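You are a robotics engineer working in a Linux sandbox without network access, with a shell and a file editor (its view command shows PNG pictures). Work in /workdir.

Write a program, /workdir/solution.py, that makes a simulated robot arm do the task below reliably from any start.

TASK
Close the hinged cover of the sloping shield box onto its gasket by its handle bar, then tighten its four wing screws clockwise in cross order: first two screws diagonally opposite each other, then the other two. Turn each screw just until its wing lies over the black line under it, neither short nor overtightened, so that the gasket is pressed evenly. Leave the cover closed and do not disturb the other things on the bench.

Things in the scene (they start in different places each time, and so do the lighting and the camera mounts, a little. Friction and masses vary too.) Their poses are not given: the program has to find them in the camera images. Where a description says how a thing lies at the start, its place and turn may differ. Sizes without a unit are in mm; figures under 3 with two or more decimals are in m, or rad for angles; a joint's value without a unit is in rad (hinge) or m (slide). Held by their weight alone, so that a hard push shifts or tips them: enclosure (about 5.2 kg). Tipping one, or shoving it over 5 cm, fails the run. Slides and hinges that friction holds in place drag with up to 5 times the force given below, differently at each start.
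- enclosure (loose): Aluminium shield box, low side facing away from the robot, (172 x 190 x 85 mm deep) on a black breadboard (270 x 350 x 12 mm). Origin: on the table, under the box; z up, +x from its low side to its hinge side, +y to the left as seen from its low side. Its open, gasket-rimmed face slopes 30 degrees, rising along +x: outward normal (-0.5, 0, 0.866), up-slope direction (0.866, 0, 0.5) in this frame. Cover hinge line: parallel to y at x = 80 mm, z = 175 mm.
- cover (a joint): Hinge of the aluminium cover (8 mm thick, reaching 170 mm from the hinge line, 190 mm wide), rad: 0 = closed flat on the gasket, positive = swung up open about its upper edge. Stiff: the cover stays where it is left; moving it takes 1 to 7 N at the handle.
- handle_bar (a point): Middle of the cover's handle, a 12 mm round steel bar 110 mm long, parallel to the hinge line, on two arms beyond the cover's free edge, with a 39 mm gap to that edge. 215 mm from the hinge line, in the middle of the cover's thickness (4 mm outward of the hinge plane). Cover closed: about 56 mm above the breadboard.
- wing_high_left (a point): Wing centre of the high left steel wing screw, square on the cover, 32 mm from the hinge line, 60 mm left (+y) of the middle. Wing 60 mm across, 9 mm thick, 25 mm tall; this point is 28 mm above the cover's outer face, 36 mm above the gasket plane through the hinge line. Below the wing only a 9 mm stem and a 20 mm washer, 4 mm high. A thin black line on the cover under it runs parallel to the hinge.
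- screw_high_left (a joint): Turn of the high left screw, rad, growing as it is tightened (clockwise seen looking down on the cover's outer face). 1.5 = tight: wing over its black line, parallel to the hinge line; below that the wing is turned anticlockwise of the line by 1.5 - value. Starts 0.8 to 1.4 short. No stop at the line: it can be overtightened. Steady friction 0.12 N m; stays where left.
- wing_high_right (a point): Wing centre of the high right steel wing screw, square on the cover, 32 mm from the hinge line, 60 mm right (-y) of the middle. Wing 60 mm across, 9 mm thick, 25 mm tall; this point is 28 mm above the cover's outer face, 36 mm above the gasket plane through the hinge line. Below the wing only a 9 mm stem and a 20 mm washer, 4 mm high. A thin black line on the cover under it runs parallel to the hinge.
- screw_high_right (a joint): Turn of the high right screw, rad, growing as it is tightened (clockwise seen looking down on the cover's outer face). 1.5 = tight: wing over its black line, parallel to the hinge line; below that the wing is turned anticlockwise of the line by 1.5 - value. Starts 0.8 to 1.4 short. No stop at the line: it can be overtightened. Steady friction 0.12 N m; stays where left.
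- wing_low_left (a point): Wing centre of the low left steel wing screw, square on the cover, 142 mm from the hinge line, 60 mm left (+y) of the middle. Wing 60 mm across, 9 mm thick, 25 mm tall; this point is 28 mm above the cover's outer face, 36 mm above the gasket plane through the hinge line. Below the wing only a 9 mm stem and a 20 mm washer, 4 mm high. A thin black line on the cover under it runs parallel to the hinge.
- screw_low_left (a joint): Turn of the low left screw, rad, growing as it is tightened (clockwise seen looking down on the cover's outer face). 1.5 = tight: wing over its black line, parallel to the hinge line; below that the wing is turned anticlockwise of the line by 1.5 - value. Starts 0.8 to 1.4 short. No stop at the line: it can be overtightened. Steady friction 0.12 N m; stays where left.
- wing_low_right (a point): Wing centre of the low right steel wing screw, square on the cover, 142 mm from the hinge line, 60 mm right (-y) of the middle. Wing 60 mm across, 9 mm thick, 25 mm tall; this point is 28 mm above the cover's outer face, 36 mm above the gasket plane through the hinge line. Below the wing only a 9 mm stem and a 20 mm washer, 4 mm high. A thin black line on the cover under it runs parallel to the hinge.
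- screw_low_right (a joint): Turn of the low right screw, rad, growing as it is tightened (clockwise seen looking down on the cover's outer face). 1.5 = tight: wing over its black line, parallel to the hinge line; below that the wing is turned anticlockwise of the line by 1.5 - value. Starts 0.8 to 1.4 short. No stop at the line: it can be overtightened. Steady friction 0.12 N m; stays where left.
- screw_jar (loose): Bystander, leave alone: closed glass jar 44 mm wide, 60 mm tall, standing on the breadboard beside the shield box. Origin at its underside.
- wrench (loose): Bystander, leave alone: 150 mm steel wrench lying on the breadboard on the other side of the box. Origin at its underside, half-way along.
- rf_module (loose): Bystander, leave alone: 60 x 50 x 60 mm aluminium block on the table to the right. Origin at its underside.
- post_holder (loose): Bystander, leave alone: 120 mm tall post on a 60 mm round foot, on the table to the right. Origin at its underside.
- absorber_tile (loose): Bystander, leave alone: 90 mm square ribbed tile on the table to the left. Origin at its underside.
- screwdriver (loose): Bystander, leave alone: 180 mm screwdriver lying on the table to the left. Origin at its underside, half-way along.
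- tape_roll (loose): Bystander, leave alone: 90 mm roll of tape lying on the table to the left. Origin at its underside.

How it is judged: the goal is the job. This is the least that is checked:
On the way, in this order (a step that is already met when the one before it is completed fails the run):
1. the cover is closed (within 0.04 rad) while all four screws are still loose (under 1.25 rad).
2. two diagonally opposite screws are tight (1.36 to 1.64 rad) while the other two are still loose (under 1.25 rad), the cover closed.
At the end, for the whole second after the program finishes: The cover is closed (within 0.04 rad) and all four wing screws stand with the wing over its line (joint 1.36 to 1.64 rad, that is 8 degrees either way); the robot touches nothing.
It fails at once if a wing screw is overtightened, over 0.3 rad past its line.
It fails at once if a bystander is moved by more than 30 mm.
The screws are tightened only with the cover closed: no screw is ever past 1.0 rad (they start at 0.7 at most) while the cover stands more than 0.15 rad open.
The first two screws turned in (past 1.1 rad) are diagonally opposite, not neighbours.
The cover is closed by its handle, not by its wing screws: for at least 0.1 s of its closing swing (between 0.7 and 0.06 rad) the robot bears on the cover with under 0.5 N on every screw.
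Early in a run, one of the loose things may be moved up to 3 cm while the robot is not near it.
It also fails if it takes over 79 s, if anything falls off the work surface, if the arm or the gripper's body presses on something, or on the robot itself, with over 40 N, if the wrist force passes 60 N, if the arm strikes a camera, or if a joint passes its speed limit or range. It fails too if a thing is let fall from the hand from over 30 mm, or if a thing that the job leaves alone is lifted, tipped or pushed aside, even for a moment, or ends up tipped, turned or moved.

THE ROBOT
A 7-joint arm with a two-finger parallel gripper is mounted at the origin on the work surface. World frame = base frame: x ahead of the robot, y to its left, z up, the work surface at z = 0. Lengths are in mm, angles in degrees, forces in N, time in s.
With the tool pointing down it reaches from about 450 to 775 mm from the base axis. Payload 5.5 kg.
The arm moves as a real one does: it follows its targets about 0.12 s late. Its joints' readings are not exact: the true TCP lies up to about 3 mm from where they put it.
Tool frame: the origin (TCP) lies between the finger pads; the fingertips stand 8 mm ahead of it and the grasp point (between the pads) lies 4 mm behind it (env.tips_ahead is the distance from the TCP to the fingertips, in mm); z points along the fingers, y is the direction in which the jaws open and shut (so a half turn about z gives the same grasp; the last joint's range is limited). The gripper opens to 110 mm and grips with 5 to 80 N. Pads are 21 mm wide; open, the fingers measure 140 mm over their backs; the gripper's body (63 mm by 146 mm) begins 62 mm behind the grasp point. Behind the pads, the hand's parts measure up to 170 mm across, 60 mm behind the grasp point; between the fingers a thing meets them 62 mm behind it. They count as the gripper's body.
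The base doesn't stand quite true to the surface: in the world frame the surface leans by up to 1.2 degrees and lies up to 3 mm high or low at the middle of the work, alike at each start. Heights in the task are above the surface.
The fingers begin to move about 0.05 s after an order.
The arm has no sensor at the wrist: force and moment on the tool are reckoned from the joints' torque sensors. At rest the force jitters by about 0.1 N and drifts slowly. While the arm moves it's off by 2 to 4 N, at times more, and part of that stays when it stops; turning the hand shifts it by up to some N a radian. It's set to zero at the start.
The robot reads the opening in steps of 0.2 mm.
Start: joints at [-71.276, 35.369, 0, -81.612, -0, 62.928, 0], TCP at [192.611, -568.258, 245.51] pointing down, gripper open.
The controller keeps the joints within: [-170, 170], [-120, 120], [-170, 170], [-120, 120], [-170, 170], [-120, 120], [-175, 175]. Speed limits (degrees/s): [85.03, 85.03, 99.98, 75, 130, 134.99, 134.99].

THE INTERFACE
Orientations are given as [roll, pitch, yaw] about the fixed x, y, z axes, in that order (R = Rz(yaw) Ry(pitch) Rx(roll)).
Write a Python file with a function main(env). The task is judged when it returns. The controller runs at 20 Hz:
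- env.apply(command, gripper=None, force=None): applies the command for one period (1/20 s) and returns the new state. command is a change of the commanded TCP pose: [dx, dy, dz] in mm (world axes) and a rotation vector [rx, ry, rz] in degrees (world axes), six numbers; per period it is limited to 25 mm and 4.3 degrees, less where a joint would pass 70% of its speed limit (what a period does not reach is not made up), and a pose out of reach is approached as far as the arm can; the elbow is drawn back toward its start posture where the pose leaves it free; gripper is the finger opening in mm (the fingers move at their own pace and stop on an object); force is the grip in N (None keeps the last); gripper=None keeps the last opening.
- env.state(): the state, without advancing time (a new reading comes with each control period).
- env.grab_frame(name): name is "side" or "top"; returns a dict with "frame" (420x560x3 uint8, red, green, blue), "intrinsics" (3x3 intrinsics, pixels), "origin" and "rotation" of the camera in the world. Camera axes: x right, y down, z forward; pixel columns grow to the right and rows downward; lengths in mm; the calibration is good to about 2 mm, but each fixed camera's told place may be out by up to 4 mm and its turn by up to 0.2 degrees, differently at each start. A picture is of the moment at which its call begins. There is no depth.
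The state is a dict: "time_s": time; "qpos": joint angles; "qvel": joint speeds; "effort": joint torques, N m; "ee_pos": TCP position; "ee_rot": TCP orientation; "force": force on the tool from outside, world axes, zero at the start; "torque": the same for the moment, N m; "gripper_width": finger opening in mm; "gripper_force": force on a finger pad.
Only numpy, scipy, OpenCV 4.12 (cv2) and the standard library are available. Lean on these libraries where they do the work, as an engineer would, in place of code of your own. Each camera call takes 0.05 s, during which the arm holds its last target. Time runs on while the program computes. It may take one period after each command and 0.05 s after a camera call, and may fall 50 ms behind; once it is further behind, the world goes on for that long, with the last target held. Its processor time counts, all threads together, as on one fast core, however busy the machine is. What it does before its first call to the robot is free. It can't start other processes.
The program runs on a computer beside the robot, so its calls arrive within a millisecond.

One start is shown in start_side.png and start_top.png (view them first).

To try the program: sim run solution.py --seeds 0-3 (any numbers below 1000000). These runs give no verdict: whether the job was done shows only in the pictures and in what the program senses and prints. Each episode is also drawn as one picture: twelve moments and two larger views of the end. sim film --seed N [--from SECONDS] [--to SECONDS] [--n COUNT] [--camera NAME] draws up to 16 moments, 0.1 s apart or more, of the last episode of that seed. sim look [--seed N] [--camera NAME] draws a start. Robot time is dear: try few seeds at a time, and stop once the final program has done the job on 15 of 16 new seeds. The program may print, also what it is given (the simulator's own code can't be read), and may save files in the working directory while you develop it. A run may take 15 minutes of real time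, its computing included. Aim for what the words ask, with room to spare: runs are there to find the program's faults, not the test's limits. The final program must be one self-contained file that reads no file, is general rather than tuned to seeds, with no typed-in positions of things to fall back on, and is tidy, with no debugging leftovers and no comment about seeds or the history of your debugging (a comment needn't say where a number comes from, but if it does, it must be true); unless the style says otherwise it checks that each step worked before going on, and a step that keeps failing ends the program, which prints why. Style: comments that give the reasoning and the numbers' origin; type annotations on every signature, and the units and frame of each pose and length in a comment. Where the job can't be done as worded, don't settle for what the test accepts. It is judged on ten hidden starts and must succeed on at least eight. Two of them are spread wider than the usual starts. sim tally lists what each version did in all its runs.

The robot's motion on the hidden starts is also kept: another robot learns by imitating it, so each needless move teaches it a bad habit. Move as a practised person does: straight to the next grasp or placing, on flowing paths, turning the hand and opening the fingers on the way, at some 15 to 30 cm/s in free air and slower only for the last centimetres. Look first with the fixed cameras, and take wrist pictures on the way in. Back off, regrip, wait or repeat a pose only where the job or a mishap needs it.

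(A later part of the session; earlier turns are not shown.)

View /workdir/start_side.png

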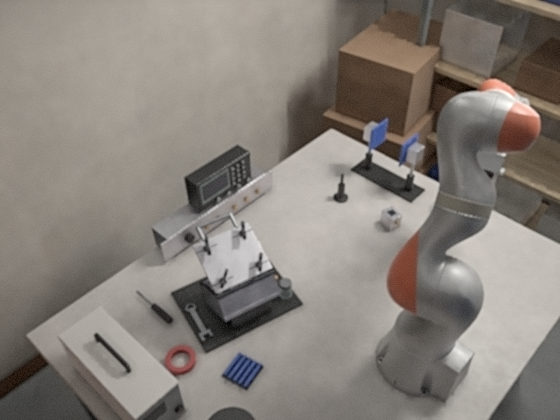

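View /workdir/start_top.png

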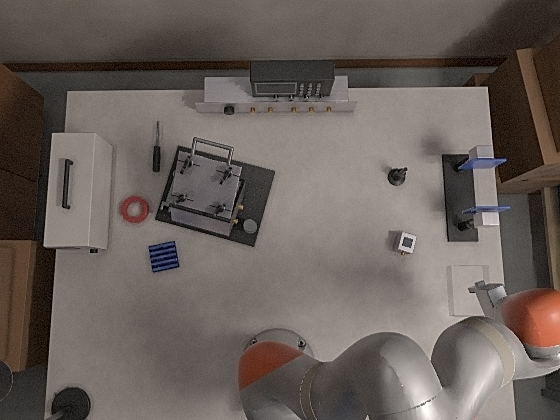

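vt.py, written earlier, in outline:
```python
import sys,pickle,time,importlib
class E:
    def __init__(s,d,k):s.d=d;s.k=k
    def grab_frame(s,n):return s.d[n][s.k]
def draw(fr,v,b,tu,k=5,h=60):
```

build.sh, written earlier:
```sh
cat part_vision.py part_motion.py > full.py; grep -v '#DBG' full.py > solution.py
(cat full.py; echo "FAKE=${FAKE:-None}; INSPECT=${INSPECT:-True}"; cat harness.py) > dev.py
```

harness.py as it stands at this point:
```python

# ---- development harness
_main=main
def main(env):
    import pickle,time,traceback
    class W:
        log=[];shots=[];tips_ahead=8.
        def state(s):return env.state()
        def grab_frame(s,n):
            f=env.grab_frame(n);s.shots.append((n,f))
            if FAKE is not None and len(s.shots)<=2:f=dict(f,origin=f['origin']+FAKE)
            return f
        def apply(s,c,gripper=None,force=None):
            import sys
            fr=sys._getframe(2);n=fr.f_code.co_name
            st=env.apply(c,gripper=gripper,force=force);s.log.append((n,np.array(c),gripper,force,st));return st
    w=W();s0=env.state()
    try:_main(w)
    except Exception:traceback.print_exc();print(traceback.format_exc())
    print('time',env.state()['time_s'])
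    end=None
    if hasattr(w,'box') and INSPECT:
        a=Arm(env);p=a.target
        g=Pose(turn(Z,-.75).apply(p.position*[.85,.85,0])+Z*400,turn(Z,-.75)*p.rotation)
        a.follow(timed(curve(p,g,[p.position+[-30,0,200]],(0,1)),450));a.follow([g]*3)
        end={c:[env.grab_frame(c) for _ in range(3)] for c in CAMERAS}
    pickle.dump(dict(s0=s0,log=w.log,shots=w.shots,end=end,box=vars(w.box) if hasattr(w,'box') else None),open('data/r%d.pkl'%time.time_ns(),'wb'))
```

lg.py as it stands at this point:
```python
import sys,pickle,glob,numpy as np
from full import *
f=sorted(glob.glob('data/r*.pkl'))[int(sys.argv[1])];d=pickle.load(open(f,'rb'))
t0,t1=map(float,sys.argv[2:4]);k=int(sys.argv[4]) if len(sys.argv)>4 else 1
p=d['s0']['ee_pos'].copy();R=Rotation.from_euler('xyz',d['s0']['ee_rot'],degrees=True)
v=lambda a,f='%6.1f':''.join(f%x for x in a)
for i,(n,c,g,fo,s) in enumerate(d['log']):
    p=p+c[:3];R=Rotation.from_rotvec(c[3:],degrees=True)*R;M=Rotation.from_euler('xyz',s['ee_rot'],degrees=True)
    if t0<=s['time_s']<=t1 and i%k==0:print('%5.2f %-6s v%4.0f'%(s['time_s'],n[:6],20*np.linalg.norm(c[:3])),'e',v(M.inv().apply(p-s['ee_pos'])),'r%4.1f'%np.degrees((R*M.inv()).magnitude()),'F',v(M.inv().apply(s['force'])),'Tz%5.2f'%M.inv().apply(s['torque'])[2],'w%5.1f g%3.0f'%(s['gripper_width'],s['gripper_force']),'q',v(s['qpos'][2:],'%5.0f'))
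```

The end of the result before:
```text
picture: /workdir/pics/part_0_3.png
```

```bash
cd /workdir; python3 - <<'E'
s=open('harness.py').read()
s=s.replace('''        a=Arm(env);p=a.target
''','''        a=Arm(env);b=w.box
        if INSPECT==2:
            n=b.cover_rotation.apply(Z);g=Pose(b.on_cover(np.array([-87,0,28.])),a.target.rotation)
            a.follow(timed(curve(a.target,g,[g.position+n*70],(0,1)),150),0.);a.follow([g]*4);a.tare()
            while a.force@n<5:a.step(Pose(a.target.position-n*.4,g.rotation))
            print('touch: tips above model face',((a.pose.position-b.on_cover(Z*16))@n).round(1))
            a.follow(timed(curve(a.target,Pose(g.position+n*45,g.rotation),[],(0,1)),150))
        p=a.target
''')
s=s.replace("            st=env.apply(","            st=env.apply(")
open('harness.py','w').write(s)
E
cat > chk.py <<'E'
import sys; n=int(sys.argv[1]); sys.argv=['','full']
from vt import *
import glob
ims=[]
for f in sorted(glob.glob('data/r*.pkl'))[-n:]:
    d=pickle.load(open(f,'rb'))
    if d['end'] is None:print(f,'no end');continue
    d0={c:[[s for k,s in d['shots'] if k==c][0]] for c in CAMERAS};b0=find_box([View(E(d0,0),j) for j in(0,1)])
    e=d['end']
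    for c in CAMERAS:e[c][0]['frame']=np.mean([x['frame'] for x in e[c]],0).round().astype('u1')
    vs=[View(E(e,0),j) for j in(0,1)];b=find_box_again(vs,replace(b0,opening=0.))
    qs=np.arange(-.1,.3,.005);q=qs[np.argmax([cover_evidence(vs,replace(b,opening=q)) for q in qs])]
    b2=fit_box(vs,b,2.,True)
    tu=find_screw_turns(vs,b2,np.arange(.9,2.,.01))
    F=np.array([np.linalg.norm(l[4]['force']) for l in d['log']]);k=F.argmax()
    print(b0.origin[:2].round(),'yaw %.0f q0 %.2f'%(np.degrees(b0.angles[0]),b0.opening),'moved',(b.origin-b0.origin)[:2].round(1),'%.2fdeg'%np.degrees(b.angles[0]-b0.angles[0]),'q %.3f %.3f'%(q,b2.opening),np.round(list(tu.values()),2),'Fmax %.0f %s %.1fs'%(F[k],d['log'][k][0],d['log'][k][4]['time_s']))
    X_,Y_=np.meshgrid(np.arange(110,-110,-.5),np.arange(-240,30,.5));P=np.dstack([Y_,-X_,X_*0+46])
    im=cv2.remap(e['top'][0]['frame'][...,::-1],vs[0].project(b2.on_cover(P),b2).astype('f4'),None,2);im=(255*(im/im.max())**.6).astype('u1')
    for c in WINGS.values():
        for s in(-1,1):cv2.line(im,(int((c[1]+s*34+110)*2),int((c[0]+240)*2)),(int((c[1]+s*44+110)*2),int((c[0]+240)*2)),(0,0,255))
    ims.append(im)
while len(ims)%4:ims.append(ims[0]*0)
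Z_=np.vstack([np.hstack(ims[i:i+4]) for i in range(0,len(ims),4)]);k=1 if len(ims)<=8 else .8
cv2.imwrite('z.png',cv2.resize(Z_,None,fx=k,fy=k,interpolation=3))
E
INSPECT=2 sh build.sh; sim run dev.py --seeds 3,6 | grep -v -e bias -e '^  *\['; python3 chk.py 3
```

View /workdir/z.png

```text
seed 3: ran (29.81 s, 0.36 s of it while the program computed)
  peaks (forces smoothed over 0.04 s; joint_speed as a share of its limit): {'wrist_N': 22.78, 'joint_speed': 0.53}
  printed:
    agreement 0.85
    correct 1.0 11.374
    closed at -11.7 drag 4.1 [ 2.8  0.3 -0.4]
    correct -1.2 10.648
    correct -0.3 8.712
    correct 1.0 8.712
    correct -0.6 8.712
    correct -0.3 8.712
    correct 0.6 8.712
    correct 0.3 8.712
    correct 0.0 8.712
    correct -0.6 8.712
    Done: cover closed and four wings turned onto their lines.
    time 22.9583
    touch: tips above model face 2.7
seed 6: ran (29.72 s, 0.33 s of it while the program computed)
  peaks (forces smoothed over 0.04 s; joint_speed as a share of its limit): {'wrist_N': 18.11, 'joint_speed': 0.55}
  printed:
    agreement 0.8
    correct 0.7 11.374
    closed at -8.8 drag 4.8 [0.2 1.4 0. ]
    correct 1.5 11.374
    correct -0.4 8.712
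    correct 0.6 8.712
    correct -0.4 8.712
    correct 0.1 8.712
    correct 0.1 8.954
    correct -0.0 8.954
    correct 0.2 8.954
    correct 0.0 9.68
    Done: cover closed and four wings turned onto their lines.
    time 23.025
    touch: tips above model face 3.7
seed 3 drawn, picture: /workdir/pics/film_27_3.png
seed 6 drawn, picture: /workdir/pics/film_27_6.png
2 run
[557.  -7.] yaw 172 q0 0.89 moved [ 1.7 -5. ] -0.67deg q 0.020 0.012 [1.38 1.36 1.36 1.3 ] Fmax 27 let_go 7.5s
[557.  -7.] yaw 172 q0 0.89 moved [ 1.7 -5.1] -0.66deg q 0.020 0.009 [1.37 1.4  1.34 1.34] Fmax 27 let_go 7.5s
[597.  44.] yaw 172 q0 1.32 moved [-0.7 -1.6] -0.31deg q 0.020 0.004 [1.36 1.45 1.43 1.34] Fmax 25 let_go 7.9s
```

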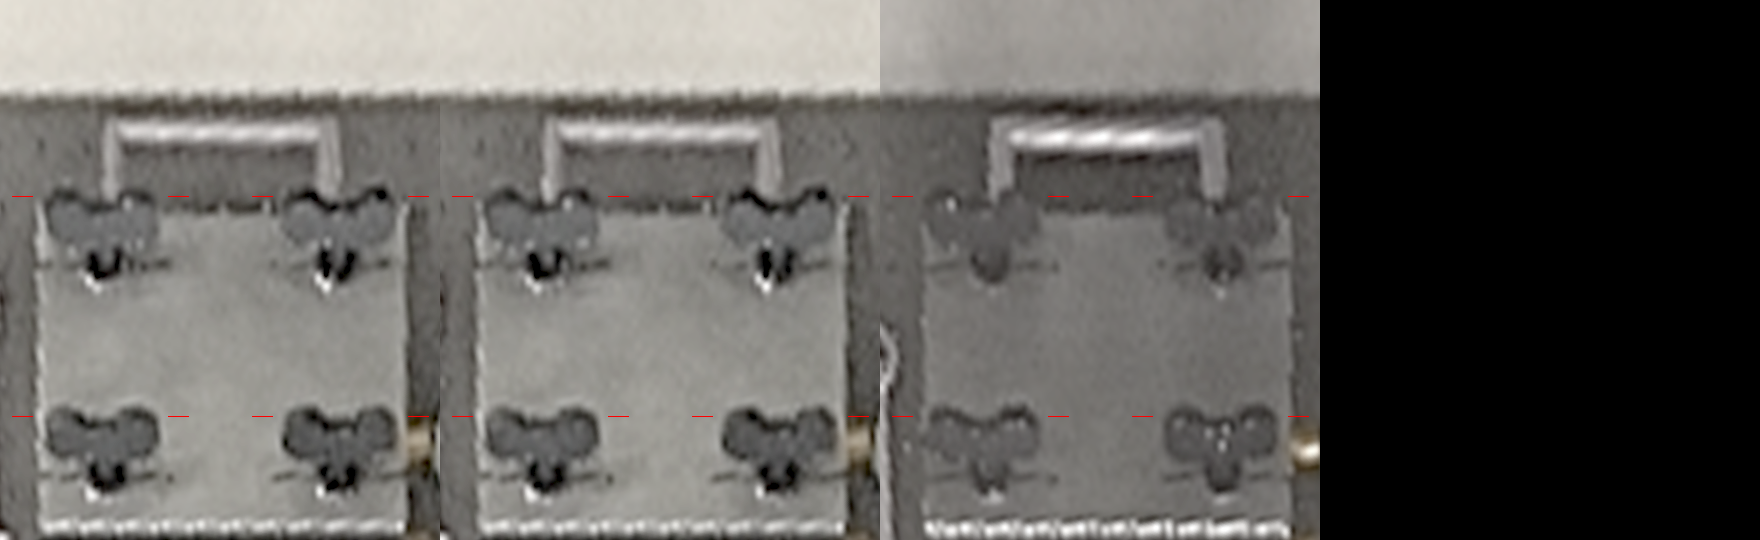

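```bash
cd /workdir; cat > mv.py <<'E'
import sys; sys.argv=['','full']
from vt import *
import glob
R=[]
for f in sorted(glob.glob('data/r*.pkl'))[-2:]:
    d=pickle.load(open(f,'rb'));r=[]
    for c,sl in(('top',np.s_[120:260,210:370]),('side',np.s_[180:320,200:360])):
        S=[s for k,s in d['shots'] if k==c];a=S[0]['frame'][sl][...,1];e=d['end'][c][0]['frame'][sl][...,1];m=S[-1]['frame'][sl][...,1]
        r.append(cv2.resize(np.dstack([a,a,e]),None,fx=4,fy=4,interpolation=2))
    r.append(cv2.resize(np.dstack([a,a,m]),None,fx=4,fy=4,interpolation=2))
    R.append(np.hstack(r))
cv2.imwrite('z.png',np.vstack(R))
E
python3 mv.py; python3 lg.py -1 4 8.2 2; python3 lg.py -1 21.5 23 2
```

View /workdir/z.png

```text
 4.03 follow v  67 e   -0.1  -0.1   8.2 r 0.0 F    6.8   4.3  -0.9 Tz-1.42 w 36.1 g  0 q    22  -79  -17   57  -67
 4.12 follow v  44 e   -0.0  -0.1   5.9 r 0.0 F    7.5   3.8  -0.4 Tz-1.45 w 36.1 g  0 q    21  -79  -17   57  -67
 4.22 follow v  11 e   -0.0  -0.1   2.7 r 0.0 F    7.7   2.9  -0.0 Tz-1.43 w 36.1 g  0 q    20  -79  -17   56  -68
 4.33 take_h v   0 e   -0.0  -0.1   0.6 r 0.0 F    7.7   4.0  -0.8 Tz-1.51 w 36.1 g  0 q    19  -79  -16   56  -68
 4.42 take_h v   0 e   -0.0  -0.1   0.1 r 0.0 F    8.0  22.7   4.7 Tz-1.47 w 12.8 g  8 q    18  -79  -16   56  -68
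 4.53 take_h v   3 e   -0.0  -0.0  -0.2 r 0.1 F    8.6   7.0   1.9 Tz-1.53 w 11.6 g  8 q    18  -79  -15   56  -68
 4.62 take_h v   0 e   -0.0  -0.0  -0.2 r 0.0 F    8.2   2.9   5.1 Tz-1.53 w 11.4 g 25 q    17  -80  -15   55  -69
 4.72 close_ v  28 e   -0.0  -0.7   1.0 r 0.2 F    8.3   4.0   3.1 Tz-1.52 w 11.4 g 25 q    16  -80  -15   55  -69
 4.83 close_ v 110 e   -0.0  -4.0   7.0 r 0.9 F    7.8  10.4  -3.0 Tz-1.43 w 11.4 g 25 q    16  -79  -14   56  -69
 4.92 close_ v 169 e   -0.0  -6.9  13.7 r 1.8 F    8.5  10.3  -3.6 Tz-1.49 w 11.4 g 25 q    15  -77  -14   57  -70
 5.03 close_ v 176 e    0.0  -7.4  16.8 r 2.1 F    6.5   7.7  -6.2 Tz-1.36 w 11.4 g 25 q    14  -74  -13   59  -71
 5.12 close_ v 176 e    0.1  -6.8  17.5 r 2.2 F    6.8   6.3  -3.8 Tz-1.49 w 11.4 g 25 q    14  -71  -12   61  -72
 5.22 close_ v 176 e    0.1  -6.1  17.9 r 2.2 F    6.0   8.3  -4.4 Tz-1.61 w 11.4 g 25 q    13  -67  -12   63  -73
 5.33 close_ v 176 e    0.2  -5.3  18.1 r 2.2 F    4.5   7.3  -4.8 Tz-1.45 w 11.4 g 25 q    13  -64  -11   66  -73
 5.42 close_ v 176 e    0.3  -4.5  18.3 r 2.2 F    3.6   6.7  -4.2 Tz-1.31 w 11.4 g 25 q    12  -60  -11   68  -74
 5.53 close_ v 176 e    0.3  -3.7  18.5 r 2.2 F    3.3   7.0  -4.1 Tz-1.54 w 11.4 g 25 q    12  -57  -10   70  -75
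 5.62 close_ v 176 e    0.4  -2.8  18.7 r 2.2 F    1.8   6.6  -3.7 Tz-1.33 w 11.4 g 25 q    11  -54   -9   72  -76
 5.72 close_ v 176 e    0.4  -2.0  18.8 r 2.2 F    1.0   6.9  -4.5 Tz-1.48 w 11.4 g 25 q    11  -51   -9   74  -76
 5.83 close_ v 176 e    0.4  -1.1  18.9 r 2.2 F    3.0   6.1  -4.2 Tz-1.67 w 11.4 g 25 q    11  -48   -8   76  -77
 5.92 close_ v 176 e    0.4  -0.2  18.9 r 2.3 F    2.2   5.0  -4.9 Tz-1.64 w 11.4 g 25 q    10  -45   -8   78  -77
 6.03 close_ v 156 e    0.3   0.6  17.9 r 2.1 F   -0.3   3.0  -3.2 Tz-1.28 w 11.4 g 25 q    10  -42   -7   80  -78
 6.12 close_ v 124 e    0.3   1.1  14.8 r 1.8 F    1.1   1.1  -3.7 Tz-1.42 w 11.4 g 25 q     9  -40   -7   82  -78
 6.22 close_ v  98 e    0.3   1.3  11.8 r 1.5 F    1.1   0.1  -2.3 Tz-1.34 w 11.4 g 25 q     9  -39   -6   83  -78
 6.33 close_ v  79 e    0.3   1.3   9.5 r 1.2 F    1.9  -0.7  -2.0 Tz-1.43 w 11.4 g 25 q     9  -38   -6   84  -78
 6.42 close_ v  62 e    0.3   1.3   7.5 r 1.0 F    3.7  -0.2  -1.9 Tz-1.79 w 11.4 g 25 q     9  -37   -5   85  -79
 6.53 close_ v  51 e    0.3   1.2   6.1 r 0.8 F    3.1  -0.6  -0.7 Tz-1.75 w 11.4 g 25 q     8  -36   -5   85  -79
 6.62 close_ v  49 e    0.3   1.2   5.5 r 0.7 F    3.0  -2.8  -1.2 Tz-1.61 w 11.4 g 25 q     8  -36   -5   86  -79
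 6.72 close_ v  41 e    0.3   1.1   5.0 r 0.7 F    1.8  -3.5  -2.0 Tz-1.29 w 11.4 g 25 q     8  -35   -4   86  -79
 6.83 close_ v  39 e    0.2   1.0   4.2 r 0.6 F    2.6  -1.7  -1.1 Tz-1.44 w 11.4 g 25 q     7  -35   -4   87  -79
 6.92 close_ v  17 e    0.2   0.6   2.3 r 0.3 F    3.1  -0.8  -1.9 Tz-1.47 w 11.4 g 25 q     7  -35   -4   87  -79
 7.03 close_ v  20 e    0.2   0.7   2.2 r 0.3 F    3.6   0.3  -2.4 Tz-1.59 w 11.4 g 25 q     7  -35   -4   87  -79
 7.12 close_ v  20 e    0.2   0.7   2.3 r 0.3 F    4.2  -0.0  -2.3 Tz-1.70 w 11.4 g 25 q     7  -34   -3   87  -79
 7.22 close_ v  20 e    0.3   0.7   2.3 r 0.3 F    4.1  -0.5  -2.3 Tz-1.70 w 11.4 g 25 q     7  -34   -3   87  -79
 7.33 close_ v  20 e    0.3   0.8   2.3 r 0.5 F    2.9  -1.1  -2.7 Tz-1.54 w 11.4 g 25 q     6  -34   -3   87  -80
 7.42 close_ v  20 e    0.3   0.8   2.3 r 0.6 F    3.0  -2.0  -2.5 Tz-1.46 w 11.4 g 25 q     6  -34   -3   88  -80
 7.53 close_ v  20 e    0.3   0.7   2.3 r 0.6 F    3.9  -1.2  -2.7 Tz-1.57 w 11.4 g 25 q     6  -33   -2   89  -80
 7.62 close_ v  20 e    0.3   0.7   2.3 r 0.6 F    3.5  -0.4  -3.5 Tz-1.53 w 11.4 g 25 q     6  -32   -2   89  -80
 7.72 close_ v  20 e    0.3   0.7   2.3 r 0.6 F    2.2   0.5  -3.2 Tz-1.39 w 11.4 g 25 q     6  -32   -2   90  -80
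 7.83 close_ v  20 e    0.2   0.7   2.3 r 0.6 F    2.9   0.1 -11.8 Tz-1.35 w 11.4 g 25 q     6  -31   -2   91  -80
 7.92 let_go v   0 e    0.1   0.3   0.9 r 0.2 F    7.3   4.8   0.3 Tz-1.55 w 20.6 g  0 q     5  -30   -2   91  -80
 8.03 follow v  27 e   -0.0  -0.2  -1.5 r 0.0 F    6.9   5.5   0.0 Tz-1.53 w 34.1 g  0 q     5  -30   -1   92  -80
 8.12 follow v 100 e   -0.0  -1.2  -7.3 r 0.0 F    8.0   6.2   1.9 Tz-1.76 w 35.8 g  0 q     5  -29   -1   92  -80
21.52 tighte v   0 e   -0.0  -0.2   0.0 r 6.4 F    4.6   8.6  -2.7 Tz-1.72 w  9.2 g 60 q     3  -35    3   98 -115
21.62 tighte v   0 e   -0.1  -0.2   0.0 r 6.4 F    6.0   6.1  -2.9 Tz-1.64 w  9.2 g 60 q     2  -35    4   98 -110
21.73 tighte v   0 e   -0.1  -0.2   0.0 r 6.4 F    6.9   8.1  -2.8 Tz-2.04 w  9.4 g 60 q     1  -35    5   98 -104
21.82 tighte v   0 e   -0.1  -0.2   0.0 r 6.4 F    7.3   4.6  -2.2 Tz-1.78 w  9.4 g 61 q     1  -35    6   98  -98
21.93 tighte v   0 e   -0.1  -0.2   0.0 r 6.4 F    7.3   5.8  -2.1 Tz-1.93 w  9.4 g 61 q    -0  -35    6   98  -92
22.02 tighte v   0 e   -0.2  -0.1   0.0 r 5.9 F    8.2   4.3  -2.2 Tz-1.93 w  9.4 g 61 q    -1  -35    7   98  -87
22.12 tighte v   1 e   -0.1  -0.1   0.0 r 3.7 F    8.1   4.9  -2.8 Tz-2.06 w  9.7 g 61 q    -2  -35    7   98  -82
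22.23 tighte v   0 e   -0.1  -0.1   0.0 r 1.3 F    7.8   3.5  -3.2 Tz-2.05 w  9.7 g 61 q    -2  -35    8   98  -79
22.32 tighte v   0 e   -0.2  -0.1   0.0 r 0.3 F    7.8   3.4  -2.7 Tz-2.00 w  9.7 g 61 q    -2  -35    8   98  -78
22.43 let_go v   0 e   -0.2  -0.1   0.0 r 0.1 F    8.3   3.0  -2.5 Tz-2.06 w  9.7 g 61 q    -2  -35    7   98  -77
22.52 follow v   5 e    0.0  -0.0  -0.3 r 0.0 F    7.4   5.9   1.1 Tz-1.67 w 29.8 g  0 q    -1  -35    7   98  -77
22.62 follow v  55 e   -0.0  -0.3  -3.6 r 0.0 F    7.1   5.7   2.8 Tz-1.59 w 35.3 g  0 q    -1  -35    7   98  -77
22.73 follow v 114 e    0.0  -0.9  -9.4 r 0.0 F    6.8   5.3   4.1 Tz-1.52 w 35.8 g  0 q    -1  -34    7   99  -77
22.82 follow v 101 e    0.1  -0.9 -11.1 r 0.0 F    6.9   6.2   1.2 Tz-1.65 w 36.1 g  0 q    -1  -32    7  101  -77
22.93 follow v  41 e    0.0  -0.5  -6.9 r 0.0 F    8.2   5.8  -0.3 Tz-1.81 w 36.1 g  0 q    -1  -29    7  103  -77
```

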